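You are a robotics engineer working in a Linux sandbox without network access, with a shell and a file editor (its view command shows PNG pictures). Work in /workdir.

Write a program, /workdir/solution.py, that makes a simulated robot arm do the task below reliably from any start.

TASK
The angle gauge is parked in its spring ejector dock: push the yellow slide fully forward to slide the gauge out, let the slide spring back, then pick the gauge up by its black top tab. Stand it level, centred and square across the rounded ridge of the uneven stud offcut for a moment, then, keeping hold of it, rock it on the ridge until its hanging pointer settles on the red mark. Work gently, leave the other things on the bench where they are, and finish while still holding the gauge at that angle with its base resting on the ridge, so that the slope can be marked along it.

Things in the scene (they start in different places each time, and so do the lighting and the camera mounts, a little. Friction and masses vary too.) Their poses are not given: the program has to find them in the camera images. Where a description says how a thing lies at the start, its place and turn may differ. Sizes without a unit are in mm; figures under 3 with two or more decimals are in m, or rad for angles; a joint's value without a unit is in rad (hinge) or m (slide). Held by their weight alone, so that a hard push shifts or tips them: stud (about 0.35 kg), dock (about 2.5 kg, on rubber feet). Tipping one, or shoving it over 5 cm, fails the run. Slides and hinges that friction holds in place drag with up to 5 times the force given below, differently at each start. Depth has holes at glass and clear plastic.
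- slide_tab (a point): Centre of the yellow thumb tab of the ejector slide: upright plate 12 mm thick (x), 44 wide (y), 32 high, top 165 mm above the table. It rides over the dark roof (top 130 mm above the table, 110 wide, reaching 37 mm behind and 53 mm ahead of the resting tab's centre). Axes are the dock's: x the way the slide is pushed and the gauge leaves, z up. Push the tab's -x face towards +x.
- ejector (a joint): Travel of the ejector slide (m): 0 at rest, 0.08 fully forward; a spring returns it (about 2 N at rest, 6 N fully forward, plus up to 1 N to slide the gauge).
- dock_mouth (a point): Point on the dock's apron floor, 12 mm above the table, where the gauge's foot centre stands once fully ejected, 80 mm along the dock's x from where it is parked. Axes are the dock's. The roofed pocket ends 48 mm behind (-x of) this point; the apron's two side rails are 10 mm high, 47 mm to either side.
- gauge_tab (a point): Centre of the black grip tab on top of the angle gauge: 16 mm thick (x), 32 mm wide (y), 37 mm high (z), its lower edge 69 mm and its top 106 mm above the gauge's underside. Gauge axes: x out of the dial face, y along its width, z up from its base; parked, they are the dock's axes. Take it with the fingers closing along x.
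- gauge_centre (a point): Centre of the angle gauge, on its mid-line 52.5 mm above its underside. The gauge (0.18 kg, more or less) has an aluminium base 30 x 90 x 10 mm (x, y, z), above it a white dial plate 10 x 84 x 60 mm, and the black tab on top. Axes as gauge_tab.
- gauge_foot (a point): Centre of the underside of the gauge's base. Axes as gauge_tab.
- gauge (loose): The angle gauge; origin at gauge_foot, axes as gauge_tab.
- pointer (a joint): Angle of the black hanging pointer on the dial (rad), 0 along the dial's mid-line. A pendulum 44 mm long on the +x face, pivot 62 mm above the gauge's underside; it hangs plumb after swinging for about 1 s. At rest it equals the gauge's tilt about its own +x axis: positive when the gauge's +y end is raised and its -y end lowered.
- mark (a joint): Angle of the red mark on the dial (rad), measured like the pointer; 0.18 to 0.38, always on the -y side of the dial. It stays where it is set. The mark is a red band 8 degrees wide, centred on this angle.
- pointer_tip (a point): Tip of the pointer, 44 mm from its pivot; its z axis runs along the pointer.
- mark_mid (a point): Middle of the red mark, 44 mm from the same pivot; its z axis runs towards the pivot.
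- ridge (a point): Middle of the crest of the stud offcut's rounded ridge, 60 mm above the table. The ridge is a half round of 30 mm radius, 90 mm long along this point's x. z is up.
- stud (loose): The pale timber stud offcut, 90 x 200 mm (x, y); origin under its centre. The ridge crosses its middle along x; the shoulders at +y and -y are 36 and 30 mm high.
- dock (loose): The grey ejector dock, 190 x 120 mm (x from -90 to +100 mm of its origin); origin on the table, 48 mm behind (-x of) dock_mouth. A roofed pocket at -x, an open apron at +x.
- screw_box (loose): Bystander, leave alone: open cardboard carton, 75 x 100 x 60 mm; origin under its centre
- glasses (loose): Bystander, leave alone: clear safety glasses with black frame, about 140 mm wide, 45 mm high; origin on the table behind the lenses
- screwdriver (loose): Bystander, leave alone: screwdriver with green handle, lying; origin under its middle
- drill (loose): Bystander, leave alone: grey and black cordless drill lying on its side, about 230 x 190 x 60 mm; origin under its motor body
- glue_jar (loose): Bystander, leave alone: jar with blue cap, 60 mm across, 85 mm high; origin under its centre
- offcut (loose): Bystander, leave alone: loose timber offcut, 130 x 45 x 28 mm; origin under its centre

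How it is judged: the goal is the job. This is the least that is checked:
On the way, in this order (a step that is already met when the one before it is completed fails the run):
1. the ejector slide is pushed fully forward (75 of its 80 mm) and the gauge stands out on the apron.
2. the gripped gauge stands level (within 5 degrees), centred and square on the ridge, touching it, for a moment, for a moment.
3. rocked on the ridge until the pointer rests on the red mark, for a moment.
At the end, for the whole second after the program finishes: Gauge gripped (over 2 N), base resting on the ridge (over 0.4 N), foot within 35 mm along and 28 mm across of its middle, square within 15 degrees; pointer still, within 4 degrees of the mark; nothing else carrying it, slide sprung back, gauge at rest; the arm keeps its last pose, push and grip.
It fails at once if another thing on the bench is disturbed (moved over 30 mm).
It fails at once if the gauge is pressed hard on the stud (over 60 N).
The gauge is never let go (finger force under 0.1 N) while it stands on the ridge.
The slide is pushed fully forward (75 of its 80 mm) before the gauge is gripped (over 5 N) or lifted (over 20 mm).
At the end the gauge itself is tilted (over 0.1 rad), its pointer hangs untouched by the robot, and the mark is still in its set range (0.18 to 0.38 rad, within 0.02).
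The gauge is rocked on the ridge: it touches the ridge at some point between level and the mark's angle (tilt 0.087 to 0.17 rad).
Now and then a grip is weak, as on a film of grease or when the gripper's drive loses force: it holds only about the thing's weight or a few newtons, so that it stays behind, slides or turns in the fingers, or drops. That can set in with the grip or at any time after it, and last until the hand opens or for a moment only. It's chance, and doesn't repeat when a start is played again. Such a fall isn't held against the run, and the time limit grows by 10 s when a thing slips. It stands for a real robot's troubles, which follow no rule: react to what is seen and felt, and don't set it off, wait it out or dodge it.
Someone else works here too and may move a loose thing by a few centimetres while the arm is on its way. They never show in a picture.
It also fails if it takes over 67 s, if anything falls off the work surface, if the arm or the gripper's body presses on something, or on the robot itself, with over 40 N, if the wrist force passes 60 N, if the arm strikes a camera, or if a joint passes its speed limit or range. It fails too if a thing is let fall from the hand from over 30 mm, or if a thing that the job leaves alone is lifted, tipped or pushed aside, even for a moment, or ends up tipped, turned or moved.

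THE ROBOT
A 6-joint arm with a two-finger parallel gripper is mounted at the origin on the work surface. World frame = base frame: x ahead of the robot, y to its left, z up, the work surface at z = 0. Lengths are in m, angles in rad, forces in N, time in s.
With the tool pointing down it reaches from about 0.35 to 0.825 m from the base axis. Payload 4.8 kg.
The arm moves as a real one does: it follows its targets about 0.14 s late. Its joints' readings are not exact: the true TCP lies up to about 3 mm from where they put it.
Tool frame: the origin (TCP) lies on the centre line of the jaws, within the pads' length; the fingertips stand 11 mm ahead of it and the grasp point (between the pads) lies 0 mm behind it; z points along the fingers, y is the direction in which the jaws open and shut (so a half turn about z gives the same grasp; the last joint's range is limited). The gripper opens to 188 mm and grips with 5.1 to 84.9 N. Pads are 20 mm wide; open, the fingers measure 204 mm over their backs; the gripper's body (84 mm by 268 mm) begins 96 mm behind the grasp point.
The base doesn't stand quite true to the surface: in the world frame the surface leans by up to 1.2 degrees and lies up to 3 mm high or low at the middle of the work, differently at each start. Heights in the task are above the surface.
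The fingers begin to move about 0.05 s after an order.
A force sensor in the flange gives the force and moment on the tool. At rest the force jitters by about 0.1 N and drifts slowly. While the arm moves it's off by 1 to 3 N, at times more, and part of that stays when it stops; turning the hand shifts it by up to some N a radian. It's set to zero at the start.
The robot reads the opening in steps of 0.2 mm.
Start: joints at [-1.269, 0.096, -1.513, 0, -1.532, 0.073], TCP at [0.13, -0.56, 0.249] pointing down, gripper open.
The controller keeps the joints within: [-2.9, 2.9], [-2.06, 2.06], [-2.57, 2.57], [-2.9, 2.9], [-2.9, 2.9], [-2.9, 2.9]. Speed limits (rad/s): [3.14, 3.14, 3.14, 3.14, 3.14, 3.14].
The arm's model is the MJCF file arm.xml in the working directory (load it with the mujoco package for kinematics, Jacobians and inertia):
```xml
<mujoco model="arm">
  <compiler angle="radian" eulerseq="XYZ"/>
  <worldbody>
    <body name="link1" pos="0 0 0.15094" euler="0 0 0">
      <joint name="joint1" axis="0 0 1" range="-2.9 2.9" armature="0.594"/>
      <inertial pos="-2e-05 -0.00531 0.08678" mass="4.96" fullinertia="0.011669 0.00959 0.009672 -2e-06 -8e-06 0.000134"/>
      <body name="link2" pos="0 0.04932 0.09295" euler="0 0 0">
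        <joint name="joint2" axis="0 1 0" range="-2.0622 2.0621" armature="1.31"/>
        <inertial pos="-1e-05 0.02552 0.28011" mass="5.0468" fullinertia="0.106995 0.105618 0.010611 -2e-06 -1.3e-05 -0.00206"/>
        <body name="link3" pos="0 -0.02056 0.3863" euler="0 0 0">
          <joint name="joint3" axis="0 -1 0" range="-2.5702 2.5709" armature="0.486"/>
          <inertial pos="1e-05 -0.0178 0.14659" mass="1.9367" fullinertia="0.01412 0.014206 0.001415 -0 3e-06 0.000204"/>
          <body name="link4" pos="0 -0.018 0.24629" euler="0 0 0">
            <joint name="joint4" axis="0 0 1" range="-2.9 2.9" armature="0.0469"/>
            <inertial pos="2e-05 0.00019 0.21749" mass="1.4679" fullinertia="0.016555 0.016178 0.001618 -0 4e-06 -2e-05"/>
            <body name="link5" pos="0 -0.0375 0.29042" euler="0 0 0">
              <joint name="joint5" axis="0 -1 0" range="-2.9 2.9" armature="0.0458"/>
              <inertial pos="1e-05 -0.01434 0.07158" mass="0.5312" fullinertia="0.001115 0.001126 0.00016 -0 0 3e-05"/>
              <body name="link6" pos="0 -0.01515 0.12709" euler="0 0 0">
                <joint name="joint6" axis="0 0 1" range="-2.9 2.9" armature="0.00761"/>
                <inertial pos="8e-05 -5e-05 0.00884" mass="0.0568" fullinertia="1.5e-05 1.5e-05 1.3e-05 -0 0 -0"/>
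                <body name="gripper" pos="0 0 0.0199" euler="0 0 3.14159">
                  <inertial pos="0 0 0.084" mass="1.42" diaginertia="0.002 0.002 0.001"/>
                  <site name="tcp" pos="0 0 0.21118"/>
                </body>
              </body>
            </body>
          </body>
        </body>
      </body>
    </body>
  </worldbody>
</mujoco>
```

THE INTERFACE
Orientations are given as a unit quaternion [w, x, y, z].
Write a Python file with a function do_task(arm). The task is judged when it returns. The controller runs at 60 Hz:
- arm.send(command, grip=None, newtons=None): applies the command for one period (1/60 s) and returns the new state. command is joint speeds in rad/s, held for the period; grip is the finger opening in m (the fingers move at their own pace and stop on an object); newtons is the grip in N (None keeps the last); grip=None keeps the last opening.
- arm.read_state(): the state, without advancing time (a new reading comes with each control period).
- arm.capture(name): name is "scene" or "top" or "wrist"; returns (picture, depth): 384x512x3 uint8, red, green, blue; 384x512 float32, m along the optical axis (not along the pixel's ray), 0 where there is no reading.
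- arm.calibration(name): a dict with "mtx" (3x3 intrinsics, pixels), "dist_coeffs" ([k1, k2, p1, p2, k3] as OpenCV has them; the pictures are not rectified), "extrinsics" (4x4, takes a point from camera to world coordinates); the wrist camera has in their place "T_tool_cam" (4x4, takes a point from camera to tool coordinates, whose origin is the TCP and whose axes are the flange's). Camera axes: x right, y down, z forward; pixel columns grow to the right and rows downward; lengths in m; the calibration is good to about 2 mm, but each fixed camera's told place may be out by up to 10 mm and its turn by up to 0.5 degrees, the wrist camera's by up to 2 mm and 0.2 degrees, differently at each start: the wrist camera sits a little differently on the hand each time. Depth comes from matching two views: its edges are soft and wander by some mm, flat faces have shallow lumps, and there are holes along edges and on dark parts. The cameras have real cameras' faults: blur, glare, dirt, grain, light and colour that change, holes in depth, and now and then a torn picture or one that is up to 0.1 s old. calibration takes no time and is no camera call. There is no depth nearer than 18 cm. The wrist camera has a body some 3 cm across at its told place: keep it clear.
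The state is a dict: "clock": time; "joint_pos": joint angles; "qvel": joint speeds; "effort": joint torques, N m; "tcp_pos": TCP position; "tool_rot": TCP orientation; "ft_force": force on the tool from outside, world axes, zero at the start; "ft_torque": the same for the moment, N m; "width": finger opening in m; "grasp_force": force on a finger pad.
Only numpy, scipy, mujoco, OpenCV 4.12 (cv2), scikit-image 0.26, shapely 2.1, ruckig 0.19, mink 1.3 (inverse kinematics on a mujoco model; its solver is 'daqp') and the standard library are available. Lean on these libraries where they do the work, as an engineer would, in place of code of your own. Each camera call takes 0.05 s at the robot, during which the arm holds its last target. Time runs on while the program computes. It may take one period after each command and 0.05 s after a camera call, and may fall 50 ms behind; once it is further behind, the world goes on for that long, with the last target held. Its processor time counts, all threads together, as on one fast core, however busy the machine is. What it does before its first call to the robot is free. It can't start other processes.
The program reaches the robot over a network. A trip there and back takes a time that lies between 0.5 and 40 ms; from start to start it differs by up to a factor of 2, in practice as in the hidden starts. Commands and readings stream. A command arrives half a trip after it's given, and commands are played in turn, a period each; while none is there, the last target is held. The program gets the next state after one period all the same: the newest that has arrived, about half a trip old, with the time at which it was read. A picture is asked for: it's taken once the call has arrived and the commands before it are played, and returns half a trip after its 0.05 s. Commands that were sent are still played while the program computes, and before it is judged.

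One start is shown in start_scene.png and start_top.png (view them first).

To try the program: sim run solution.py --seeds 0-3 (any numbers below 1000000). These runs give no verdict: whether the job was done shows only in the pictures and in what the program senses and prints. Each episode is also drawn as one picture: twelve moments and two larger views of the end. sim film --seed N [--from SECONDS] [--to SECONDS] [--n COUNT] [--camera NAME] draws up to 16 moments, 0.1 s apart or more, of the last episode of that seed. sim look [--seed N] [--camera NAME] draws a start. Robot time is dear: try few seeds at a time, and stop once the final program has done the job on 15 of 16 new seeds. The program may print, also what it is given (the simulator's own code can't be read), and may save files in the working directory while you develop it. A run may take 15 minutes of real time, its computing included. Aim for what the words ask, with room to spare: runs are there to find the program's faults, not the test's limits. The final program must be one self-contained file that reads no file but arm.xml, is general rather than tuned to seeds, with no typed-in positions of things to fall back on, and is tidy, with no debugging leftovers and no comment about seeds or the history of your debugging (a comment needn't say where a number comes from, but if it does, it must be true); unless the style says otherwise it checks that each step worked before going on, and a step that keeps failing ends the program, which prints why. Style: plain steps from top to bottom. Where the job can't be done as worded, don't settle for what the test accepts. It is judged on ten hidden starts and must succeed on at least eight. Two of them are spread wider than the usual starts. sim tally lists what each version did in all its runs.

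```bash
cd /workdir; ls -la; cat arm.xml; sim --help; nproc; python -V
```

View /workdir/start_scene.png

View /workdir/start_top.png

```text
total 480
drwxr-xr-x  3 agent agent   4096 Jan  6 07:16 .
drwxr-xr-x 23 root  root    4096 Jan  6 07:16 ..
-rw-r--r--  1 agent agent   2080 Jan  1  1970 arm.xml
drwxr-xr-x  2 agent agent   4096 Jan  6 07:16 pics
-rw-r--r--  1 agent agent 249784 Jan  1  1970 start_scene.png
-rw-r--r--  1 agent agent 223302 Jan  1  1970 start_top.png
<mujoco model="arm">
  <compiler angle="radian" eulerseq="XYZ"/>
  <worldbody>
    <body name="link1" pos="0 0 0.15094" euler="0 0 0">
      <joint name="joint1" axis="0 0 1" range="-2.9 2.9" armature="0.594"/>
      <inertial pos="-2e-05 -0.00531 0.08678" mass="4.96" fullinertia="0.011669 0.00959 0.009672 -2e-06 -8e-06 0.000134"/>
      <body name="link2" pos="0 0.04932 0.09295" euler="0 0 0">
        <joint name="joint2" axis="0 1 0" range="-2.0622 2.0621" armature="1.31"/>
        <inertial pos="-1e-05 0.02552 0.28011" mass="5.0468" fullinertia="0.106995 0.105618 0.010611 -2e-06 -1.3e-05 -0.00206"/>
        <body name="link3" pos="0 -0.02056 0.3863" euler="0 0 0">
          <joint name="joint3" axis="0 -1 0" range="-2.5702 2.5709" armature="0.486"/>
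          <inertial pos="1e-05 -0.0178 0.14659" mass="1.9367" fullinertia="0.01412 0.014206 0.001415 -0 3e-06 0.000204"/>
          <body name="link4" pos="0 -0.018 0.24629" euler="0 0 0">
            <joint name="joint4" axis="0 0 1" range="-2.9 2.9" armature="0.0469"/>
            <inertial pos="2e-05 0.00019 0.21749" mass="1.4679" fullinertia="0.016555 0.016178 0.001618 -0 4e-06 -2e-05"/>
            <body name="link5" pos="0 -0.0375 0.29042" euler="0 0 0">
              <joint name="joint5" axis="0 -1 0" range="-2.9 2.9" armature="0.0458"/>
              <inertial pos="1e-05 -0.01434 0.07158" mass="0.5312" fullinertia="0.001115 0.001126 0.00016 -0 0 3e-05"/>
              <body name="link6" pos="0 -0.01515 0.12709" euler="0 0 0">
                <joint name="joint6" axis="0 0 1" range="-2.9 2.9" armature="0.00761"/>
                <inertial pos="8e-05 -5e-05 0.00884" mass="0.0568" fullinertia="1.5e-05 1.5e-05 1.3e-05 -0 0 -0"/>
                <body name="gripper" pos="0 0 0.0199" euler="0 0 3.14159">
                  <inertial pos="0 0 0.084" mass="1.42" diaginertia="0.002 0.002 0.001"/>
                  <site name="tcp" pos="0 0 0.21118"/>
                </body>
              </body>
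            </body>
          </body>
        </body>
      </body>
    </body>
  </worldbody>
</mujoco>usage: sim [-h] {run,look,film,tally} ...

positional arguments:
  {run,look,film,tally}

options:
  -h, --help            show this help message and exit
4
Python 3.13.15
```

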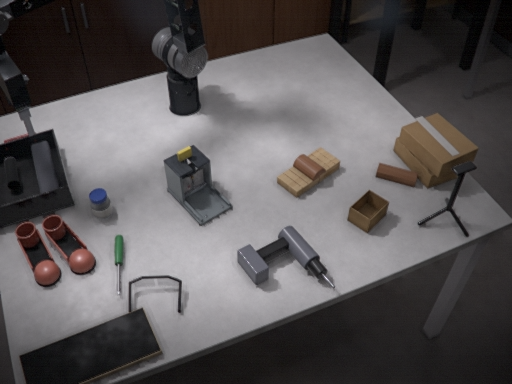

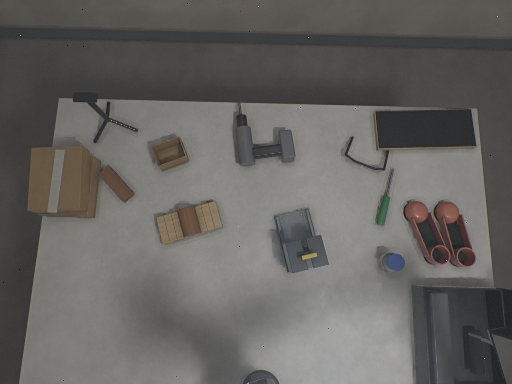

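```bash
cd /workdir; for c in run look film tally; do sim $c --help; done; ls pics; for s in 1 2 3 4 5 6; do sim look --seed $s --camera top; done; sim look --seed 1 --camera wrist; ls pics
```

```text
usage: sim run [-h] [--seeds SEEDS] [--film] program

positional arguments:
  program

options:
  -h, --help     show this help message and exit
  --seeds SEEDS
  --film
usage: sim look [-h] [--seed SEED] [--camera CAMERA]

options:
  -h, --help       show this help message and exit
  --seed SEED
  --camera CAMERA
usage: sim film [-h] [--seed SEED] [--from START] [--to STOP] [--n N]
                [--camera CAMERA]

options:
  -h, --help       show this help message and exit
  --seed SEED
  --from START
  --to STOP
  --n N
  --camera CAMERA
usage: sim tally [-h] [program]

positional arguments:
  program

options:
  -h, --help  show this help message and exit
picture: /workdir/pics/look_1.png
picture: /workdir/pics/look_2.png
picture: /workdir/pics/look_3.png
picture: /workdir/pics/look_4.png
picture: /workdir/pics/look_5.png
picture: /workdir/pics/look_6.png
picture: /workdir/pics/look_7.png
look_1.png
look_2.png
look_3.png
look_4.png
look_5.png
look_6.png
look_7.png
```

```bash
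cd /workdir; python -c "
import cv2,numpy as np
im=[cv2.imread(f'pics/look_{i}.png') for i in range(1,8)]
print([i.shape for i in im])
im=[cv2.resize(i,(640,480)) for i in im]
cv2.imwrite('m.png',np.vstack([np.hstack(im[:3]),np.hstack(im[3:6])]))"
```

View /workdir/m.png

View /workdir/pics/look_7.png

```text
[(384, 512, 3), (384, 512, 3), (384, 512, 3), (384, 512, 3), (384, 512, 3), (384, 512, 3), (384, 512, 3)]
```

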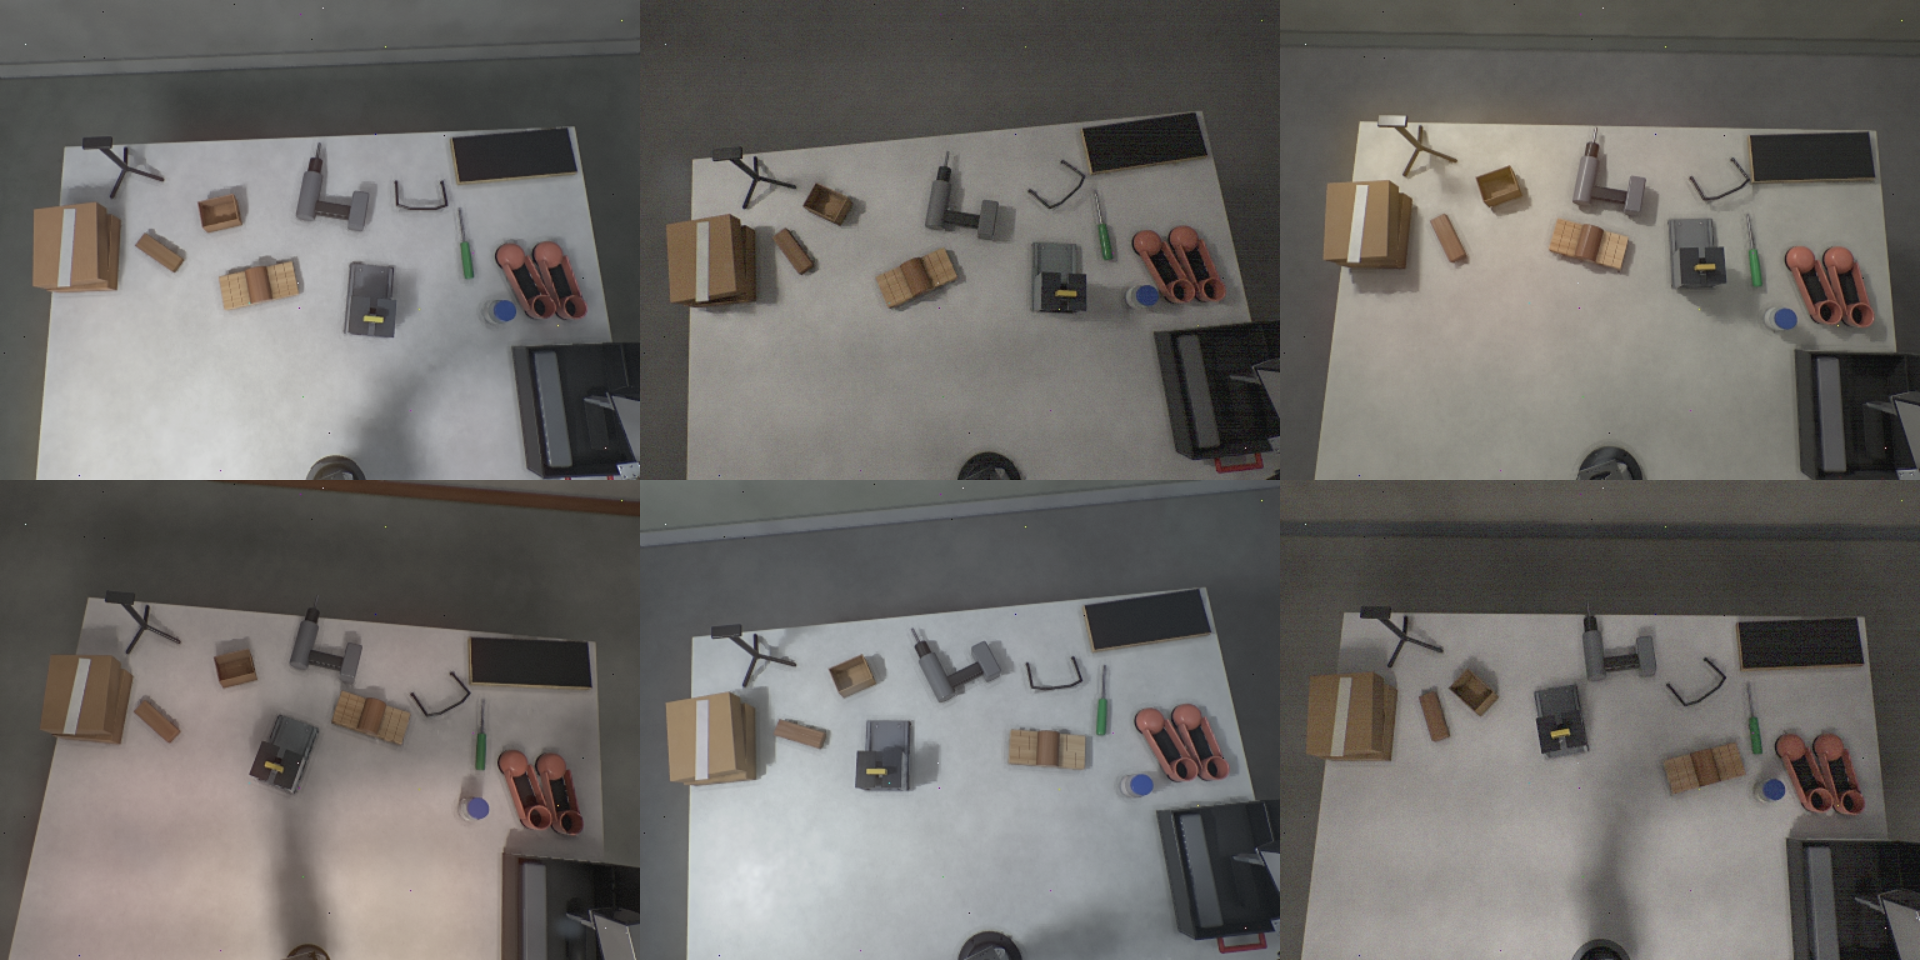

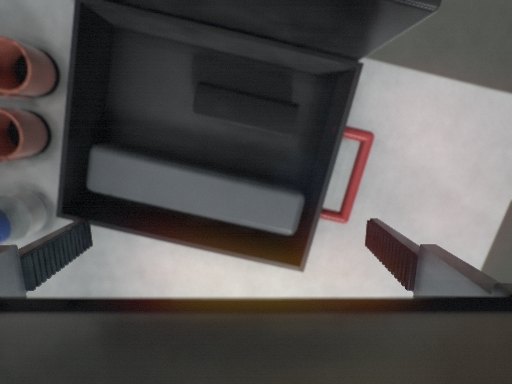

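```bash
cd /workdir; mkdir -p d; cat > probe.py <<'E'
import numpy as np, pickle, time, os, glob
def do_task(arm):
    np.set_printoptions(precision=4,suppress=True)
    s=arm.read_state(); print(s)
    out={'s':s}
    for n in ('scene','top','wrist'):
        c=arm.calibration(n); print(n,c)
        out[n]=(c,[arm.capture(n) for _ in range(2)])
        print(arm.read_state()['clock'])
    k=len(glob.glob('/workdir/d/p*.pkl'))
    pickle.dump(out,open(f'/workdir/d/p{k}_{os.getpid()}.pkl','wb'))
E
time sim run probe.py --seeds 0-1; ls d pics
```

```text
seed 0: ran (1.6 s)
  peaks (forces smoothed over 0.04 s; joint_speed as a share of its limit): {'wrist_N': 2.22, 'joint_speed': 0.01}
  printed:
    {'clock': 0.0, 'joint_pos': array([-1.2686,  0.1009, -1.5194,  0.0045, -1.5296,  0.0733]), 'qvel': array([ 0.0014, -0.008 ,  0.0103, -0.0011,  0.0024,  0.0002]), 'effort': array([ -0.0839, -22.2779,  19.5356,  -1.223 ,  -0.0005,   0.0044]), 'tcp_pos': array([ 0.1318, -0.558 ,  0.2433]), 'tool_rot': array([-0.0042,  0.7832, -0.6218, -0.0022]), 'ft_force': array([0., 0., 0.]), 'ft_torque': array([-0.0001, -0.0012,  0.0007]), 'grasp_force': 0.0, 'width': 0.18818}
    scene {'mtx': array([[541.28,   0.  , 250.3 ],
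           [  0.  , 541.28, 196.78],
           [  0.  ,   0.  ,   1.  ]]), 'dist_coeffs': array([-0.1741,  0.    ,  0.    ,  0.    ,  0.    ]), 'extrinsics': array([[ 0.4222,  0.6739, -0.6063,  1.5421],
           [ 0.9064, -0.3027,  0.2947, -0.4331],
           [ 0.015 , -0.674 , -0.7386,  1.2665],
           [ 0.    ,  0.    ,  0.    ,  1.    ]])}
    0.1
    top {'mtx': array([[368.6293,   0.    , 255.5   ],
           [  0.    , 368.6293, 191.5   ],
           [  0.    ,   0.    ,   1.    ]]), 'dist_coeffs': array([-0.,  0.,  0.,  0.,  0.]), 'extrinsics': array([[-0.0284, -0.9781,  0.2062,  0.3788],
           [-0.9995,  0.0306,  0.0074, -0.002 ],
           [-0.0136, -0.2058, -0.9785,  1.2319],
           [ 0.    ,  0.    ,  0.    ,  1.    ]])}
    0.2
    wrist {'mtx': array([[310.856,   0.   , 251.748],
           [  0.   , 310.816, 195.22 ],
           [  0.   ,   0.   ,   1.   ]]), 'dist_coeffs': array([-0.0498,  0.0519, -0.0003,  0.0008, -0.0152]), 'T_tool_cam': array([[ 0.    , -0.9751, -0.222 ,  0.0702],
           [ 1.    ,  0.    ,  0.    ,  0.0147],
           [-0.    , -0.222 ,  0.9751, -0.1907],
           [ 0.    ,  0.    ,  0.    ,  1.    ]])}
    0.3
seed 1: ran (1.6 s)
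  peaks (forces smoothed over 0.04 s; joint_speed as a share of its limit): {'wrist_N': 2.09, 'joint_speed': 0.01}
  printed:
    {'clock': 0.0, 'joint_pos': array([-1.2727,  0.1009, -1.5194,  0.0045, -1.5286,  0.0731]), 'qvel': array([-0.0018, -0.0084,  0.01  , -0.006 ,  0.0059,  0.0011]), 'effort': array([  0.3908, -22.3648,  19.4385,  -1.1777,  -0.241 ,   0.0104]), 'tcp_pos': array([ 0.1296, -0.5589,  0.2433]), 'tool_rot': array([-0.0039,  0.7819, -0.6233, -0.0018]), 'ft_force': array([0., 0., 0.]), 'ft_torque': array([0.0133, 0.0089, 0.005 ]), 'grasp_force': 0.0, 'width': 0.18818}
    scene {'mtx': array([[541.28,   0.  , 250.3 ],
           [  0.  , 541.28, 196.78],
           [  0.  ,   0.  ,   1.  ]]), 'dist_coeffs': array([-0.1741,  0.    ,  0.    ,  0.    ,  0.    ]), 'extrinsics': array([[ 0.4394,  0.6476, -0.6225,  1.5663],
           [ 0.8983, -0.3162,  0.3051, -0.4379],
           [ 0.0008, -0.6932, -0.7207,  1.2115],
           [ 0.    ,  0.    ,  0.    ,  1.    ]])}
    0.1
    top {'mtx': array([[368.6293,   0.    , 255.5   ],
           [  0.    , 368.6293, 191.5   ],
           [  0.    ,   0.    ,   1.    ]]), 'dist_coeffs': array([-0.,  0.,  0.,  0.,  0.]), 'extrinsics': array([[-0.0401, -0.9793,  0.1984,  0.3766],
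           [-0.9991,  0.0414,  0.0022,  0.0252],
           [-0.0104, -0.1982, -0.9801,  1.251 ],
           [ 0.    ,  0.    ,  0.    ,  1.    ]])}
    0.2
    wrist {'mtx': array([[310.856,   0.   , 251.748],
           [  0.   , 310.816, 195.22 ],
           [  0.   ,   0.   ,   1.   ]]), 'dist_coeffs': array([-0.0498,  0.0519, -0.0003,  0.0008, -0.0152]), 'T_tool_cam': array([[ 0.    , -0.9751, -0.222 ,  0.0702],
           [ 1.    ,  0.    ,  0.    ,  0.0147],
           [-0.    , -0.222 ,  0.9751, -0.1907],
           [ 0.    ,  0.    ,  0.    ,  1.    ]])}
    0.3
2 run
d:
p0_1364.pkl
p1_1362.pkl

pics:
look_1.png
look_2.png
look_3.png
look_4.png
look_5.png
look_6.png
look_7.png

real	0m4.596s
user	0m0.027s
sys	0m0.000s
```

```bash
cd /workdir; cat > v1.py <<'E'
import pickle,glob,numpy as np,cv2
rows=[]
for f in sorted(glob.glob('d/p*.pkl')):
    o=pickle.load(open(f,'rb')); row=[]
    for n in ('top','scene'):
        c,fr=o[n]; im,d=fr[0]
        uv=np.dstack(np.meshgrid(np.arange(512),np.arange(384))).reshape(-1,1,2).astype(np.float32)
        r=cv2.undistortPoints(uv,c['mtx'],c['dist_coeffs']).reshape(384,512,2)
        P=np.dstack([r*d[...,None],d])@c['extrinsics'][:3,:3].T+c['extrinsics'][:3,3]
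        h=cv2.applyColorMap(np.clip((P[...,2]+.02)/.2*255,0,255).astype(np.uint8),cv2.COLORMAP_TURBO); h[d==0]=0
        sl=np.s_[110:290,130:370]
        row+= [cv2.resize(x[sl],None,fx=2,fy=2,interpolation=cv2.INTER_NEAREST) for x in (im[...,::-1],h)]
    rows.append(np.hstack(row))
cv2.imwrite('m.png',np.vstack(rows))
E
python v1.py
```

View /workdir/m.png

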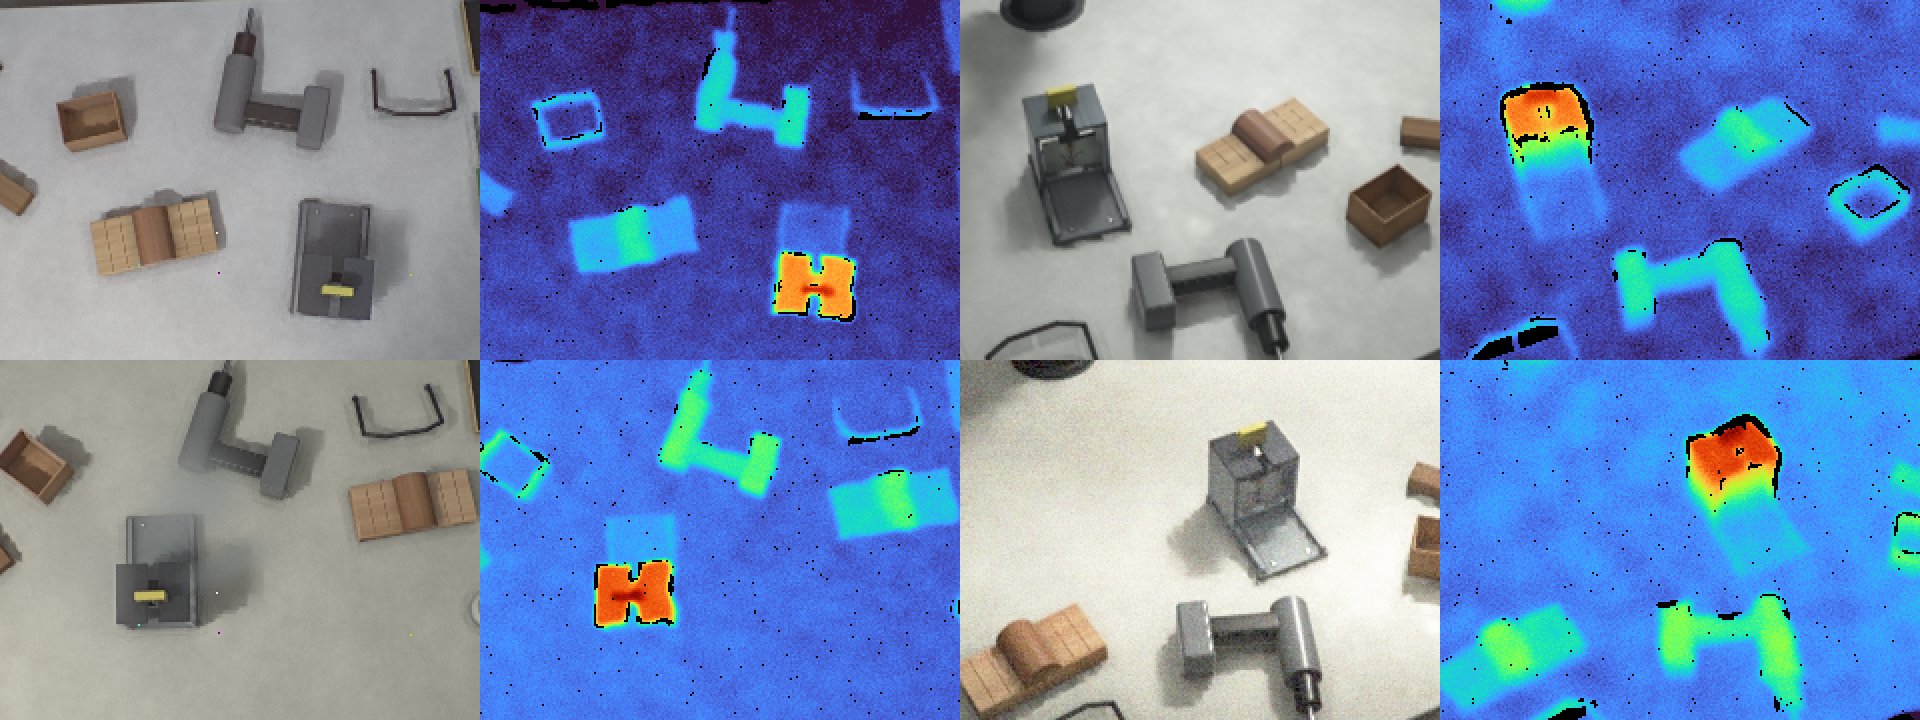

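```bash
cd /workdir; cat > base.py <<'E'
import cv2, mink, mujoco, numpy as np, ruckig
from scipy.spatial.transform import Rotation
cv2.setNumThreads(1)
DT=1/60
def pose(p=(0,0,0),R=np.eye(3)):
    T=np.eye(4); T[:3,:3]=R; T[:3,3]=p; return T
def rot(ax,a): return pose(R=Rotation.from_euler(ax,a).as_matrix())
def shift(x=0,y=0,z=0): return pose((x,y,z))
def apply(T,p): return np.asarray(p)@T[:3,:3].T+T[:3,3]
inv=np.linalg.inv
DOWN=rot('x',np.pi)
def profile(dur_v,dur_a):
    inp=ruckig.InputParameter(1); inp.target_position=[1.]
    inp.max_velocity=[dur_v]; inp.max_acceleration=[dur_a]; inp.max_jerk=[dur_a*8]
    tr=ruckig.Trajectory(1); ruckig.Ruckig(1).calculate(inp,tr)
    return [tr.at_time(min(t,tr.duration))[0][0] for t in np.arange(DT,tr.duration+DT,DT)]
class Robot:
    def __init__(s,arm):
        s.model=mujoco.MjModel.from_xml_path('arm.xml')
        s.cfg=mink.Configuration(s.model); s.task=mink.FrameTask('tcp','site',1.,1.)
        s.arm=arm; s.state=arm.read_state(); s.q=s.state['joint_pos'].copy(); s.T=s.fk(s.q)
        s.cal={n:arm.calibration(n) for n in('top','scene','wrist')}
    def fk(s,q):
        s.cfg.update(q); return s.cfg.get_transform_frame_to_world('tcp','site').as_matrix()
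    def ik(s,T,q,n=2):
        s.cfg.update(q); s.task.set_target(mink.SE3.from_matrix(T))
        for _ in range(n): s.cfg.integrate_inplace(mink.solve_ik(s.cfg,[s.task],1.,'daqp',1e-6),1.)
        return s.cfg.q
    def step(s,T=None,**k):
        if T is None: v=np.zeros(6)
        else:
            v=np.clip((s.ik(T,s.q)-s.q)/DT,-2.5,2.5); s.q=s.q+v*DT; s.T=T
        s.state=s.arm.send(v,**k)
    def wait(s,t,**k):
        for _ in range(int(round(t/DT))): s.step(**k)
    def move(s,T,v=.4,a=1.2,w=1.5,stop=None):
        T0=s.T; d=T[:3,3]-T0[:3,3]; r=Rotation.from_matrix(T[:3,:3]@T0[:3,:3].T).as_rotvec()
        L=max(np.linalg.norm(d),1e-4); A=max(np.linalg.norm(r),1e-4)
        for u in profile(min(v/L,w/A),min(a/L,4/A)):
            s.step(pose(T0[:3,3]+u*d,Rotation.from_rotvec(u*r).as_matrix()@T0[:3,:3]))
            if stop and stop(): return True
        return False
    def tool(s): return s.fk(s.state['joint_pos'])
UV=np.dstack(np.meshgrid(np.arange(512),np.arange(384))).reshape(-1,1,2).astype(np.float32)
def rays(c): return np.dstack([cv2.undistortPoints(UV,c['mtx'],c['dist_coeffs']).reshape(384,512,2),np.ones((384,512))])
def plane(P):
    A=np.c_[P[:,:2],np.ones(len(P))]; c=np.array([0,0,np.median(P[:,2])])
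    for tol in (.025,.012,.007,.005):
        m=abs(A@c-P[:,2])<tol; c=np.linalg.lstsq(A[m],P[m,2],rcond=None)[0]
    return c
def stud_h(x,y):
    h=np.where(y>0,.036,.030); h=np.maximum(h,np.where(abs(y)<.03,.03+np.sqrt(np.clip(.0009-y*y,0,1)),0))
    return np.where((abs(x)<.045)&(abs(y)<.1),h,0),(abs(x)<.06)&(abs(y)<.115)
def dock_h(x,y):
    h=np.where((x>-.09)&(x<.1)&(abs(y)<.06),.013,0); h=np.where((x>-.09)&(x<0)&(abs(y)<.055),.13,h)
    return h,(x>-.105)&(x<.115)&(abs(y)<.075)
def coarse(c,depth):
    P=apply(c['extrinsics'],(rays(c)*depth[...,None])[depth>0])
    P=P[(P[:,0]>.2)&(P[:,0]<.95)&(abs(P[:,1])<.55)]
    pl=plane(P[::7]); h=P[:,2]-P[:,:2]@pl[:2]-pl[2]
    G=.005; n=(150,220); i=((P[:,0]-.2)/G).astype(int); j=((P[:,1]+.55)/G).astype(int)
    H=np.zeros(n,np.float32); np.maximum.at(H,(i,j),h); W=np.zeros(n,np.float32); W[i,j]=1
    x,y=np.meshgrid(*[np.arange(-28,29)*G]*2,indexing='ij'); out=[]
    for f in (dock_h,stud_h):
        best=(9,)
        for a in np.radians(np.arange(-90,91,5)):
            t,m=f(x*np.cos(a)+y*np.sin(a),-x*np.sin(a)+y*np.cos(a)); t=(t*m).astype(np.float32); m=m.astype(np.float32)
            co=lambda I,K:cv2.filter2D(I,-1,K,borderType=cv2.BORDER_CONSTANT)
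            N=co(W,m); e=(co(H*H,m)-2*co(H,t)+co(W,t*t))/np.maximum(N,1); e[N<.6*m.sum()]=9
            k=np.unravel_index(e.argmin(),n)
            if e[k]<best[0]: best=(e[k],.2+(k[0]+.5)*G,-.55+(k[1]+.5)*G,a)
        print(np.sqrt(best[0]),best[1:]); out.append(shift(best[1],best[2])@rot('z',best[3]))
    return out,pl
E
cat > rec.py <<'E'

import pickle,os,time as _t
class _Rec:
    def __init__(s,a): s.a=a; s.log=[]; s.caps=[]; s.cal={}
    def send(s,c,grip=None,newtons=None):
        st=s.a.send(c,grip=grip,newtons=newtons); s.log.append((np.array(c),st)); return st
    def read_state(s): return s.a.read_state()
    def calibration(s,n): s.cal[n]=s.a.calibration(n); return s.cal[n]
    def capture(s,n):
        r=s.a.capture(n); s.caps.append((n,r[0],r[1],s.a.read_state())); return r
_do=do_task
def do_task(arm):
    r=_Rec(arm)
    try: _do(r)
    finally:
        key='%.4f'%r.cal['top']['extrinsics'][0,3]+'_%.4f'%r.cal['top']['extrinsics'][1,3]
        pickle.dump(dict(log=r.log,caps=r.caps,cal=r.cal),open(f'/workdir/d/r_{key}.pkl','wb')); print('saved',key)
E
cat > e1.py <<'E'
def do_task(arm):
    np.set_printoptions(precision=4,suppress=True)
    r=Robot(arm)
    (D,S),pl=coarse(r.cal['top'],arm.capture('top')[1]); print(pl,arm.read_state()['clock'])
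    r.move(shift(z=.1)@r.T)
    r.move(S@shift(0,0,.17)@DOWN,v=.6); r.wait(.5); arm.capture('wrist'); print(r.tool()[:3,3]-r.T[:3,3])
    r.move(shift(z=.1)@r.T)
    r.move(D@shift(-.05,0,.23)@DOWN); r.wait(.5); arm.capture('wrist'); print(r.tool()[:3,3]-r.T[:3,3])
    r.wait(1.5,grip=0.,newtons=20); arm.capture('wrist')
    r.move(D@shift(-.09,0,.2)@DOWN); r.wait(.5); arm.capture('wrist');arm.capture('scene')
E
cat base.py e1.py rec.py > run.py; sim run run.py --seeds 0-1; ls d pics
```

```text
seed 0: ran (10.44 s, 0.57 s of it while the program computed)
  peaks (forces smoothed over 0.04 s; joint_speed as a share of its limit): {'wrist_N': 3.94, 'joint_speed': 0.33}
  printed:
    0.017245589 (np.float64(0.5575), np.float64(0.16249999999999998), np.float64(0.08726646259971647))
    0.009385414 (np.float64(0.6575), np.float64(-0.2625), np.float64(0.17453292519943295))
    [-0.0018  0.0126  0.0085] 0.575
    [ 0.0019 -0.0016  0.0069]
    [ 0.0024 -0.0016  0.0066]
    saved 0.3788_-0.0020
seed 1: ran (10.41 s, 0.51 s of it while the program computed)
  peaks (forces smoothed over 0.04 s; joint_speed as a share of its limit): {'wrist_N': 3.74, 'joint_speed': 0.51}
  printed:
    0.021906096 (np.float64(0.4575), np.float64(-0.09750000000000003), np.float64(-0.17453292519943295))
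    0.009359527 (np.float64(0.5075000000000001), np.float64(0.1975), np.float64(0.17453292519943295))
    [-0.0189  0.0064  0.0011] 0.5583
    [-0.0011  0.0014  0.0061]
    [ 0.001  -0.0016  0.0059]
    saved 0.3766_0.0252
seed 0 drawn, picture: /workdir/pics/film_4_0.png
seed 1 drawn, picture: /workdir/pics/film_4_1.png
2 run
d:
p0_1364.pkl
p1_1362.pkl
r_0.3766_0.0252.pkl
r_0.3788_-0.0020.pkl

pics:
film_4_0.png
film_4_1.png
look_1.png
look_2.png
look_3.png
look_4.png
look_5.png
look_6.png
look_7.png
```

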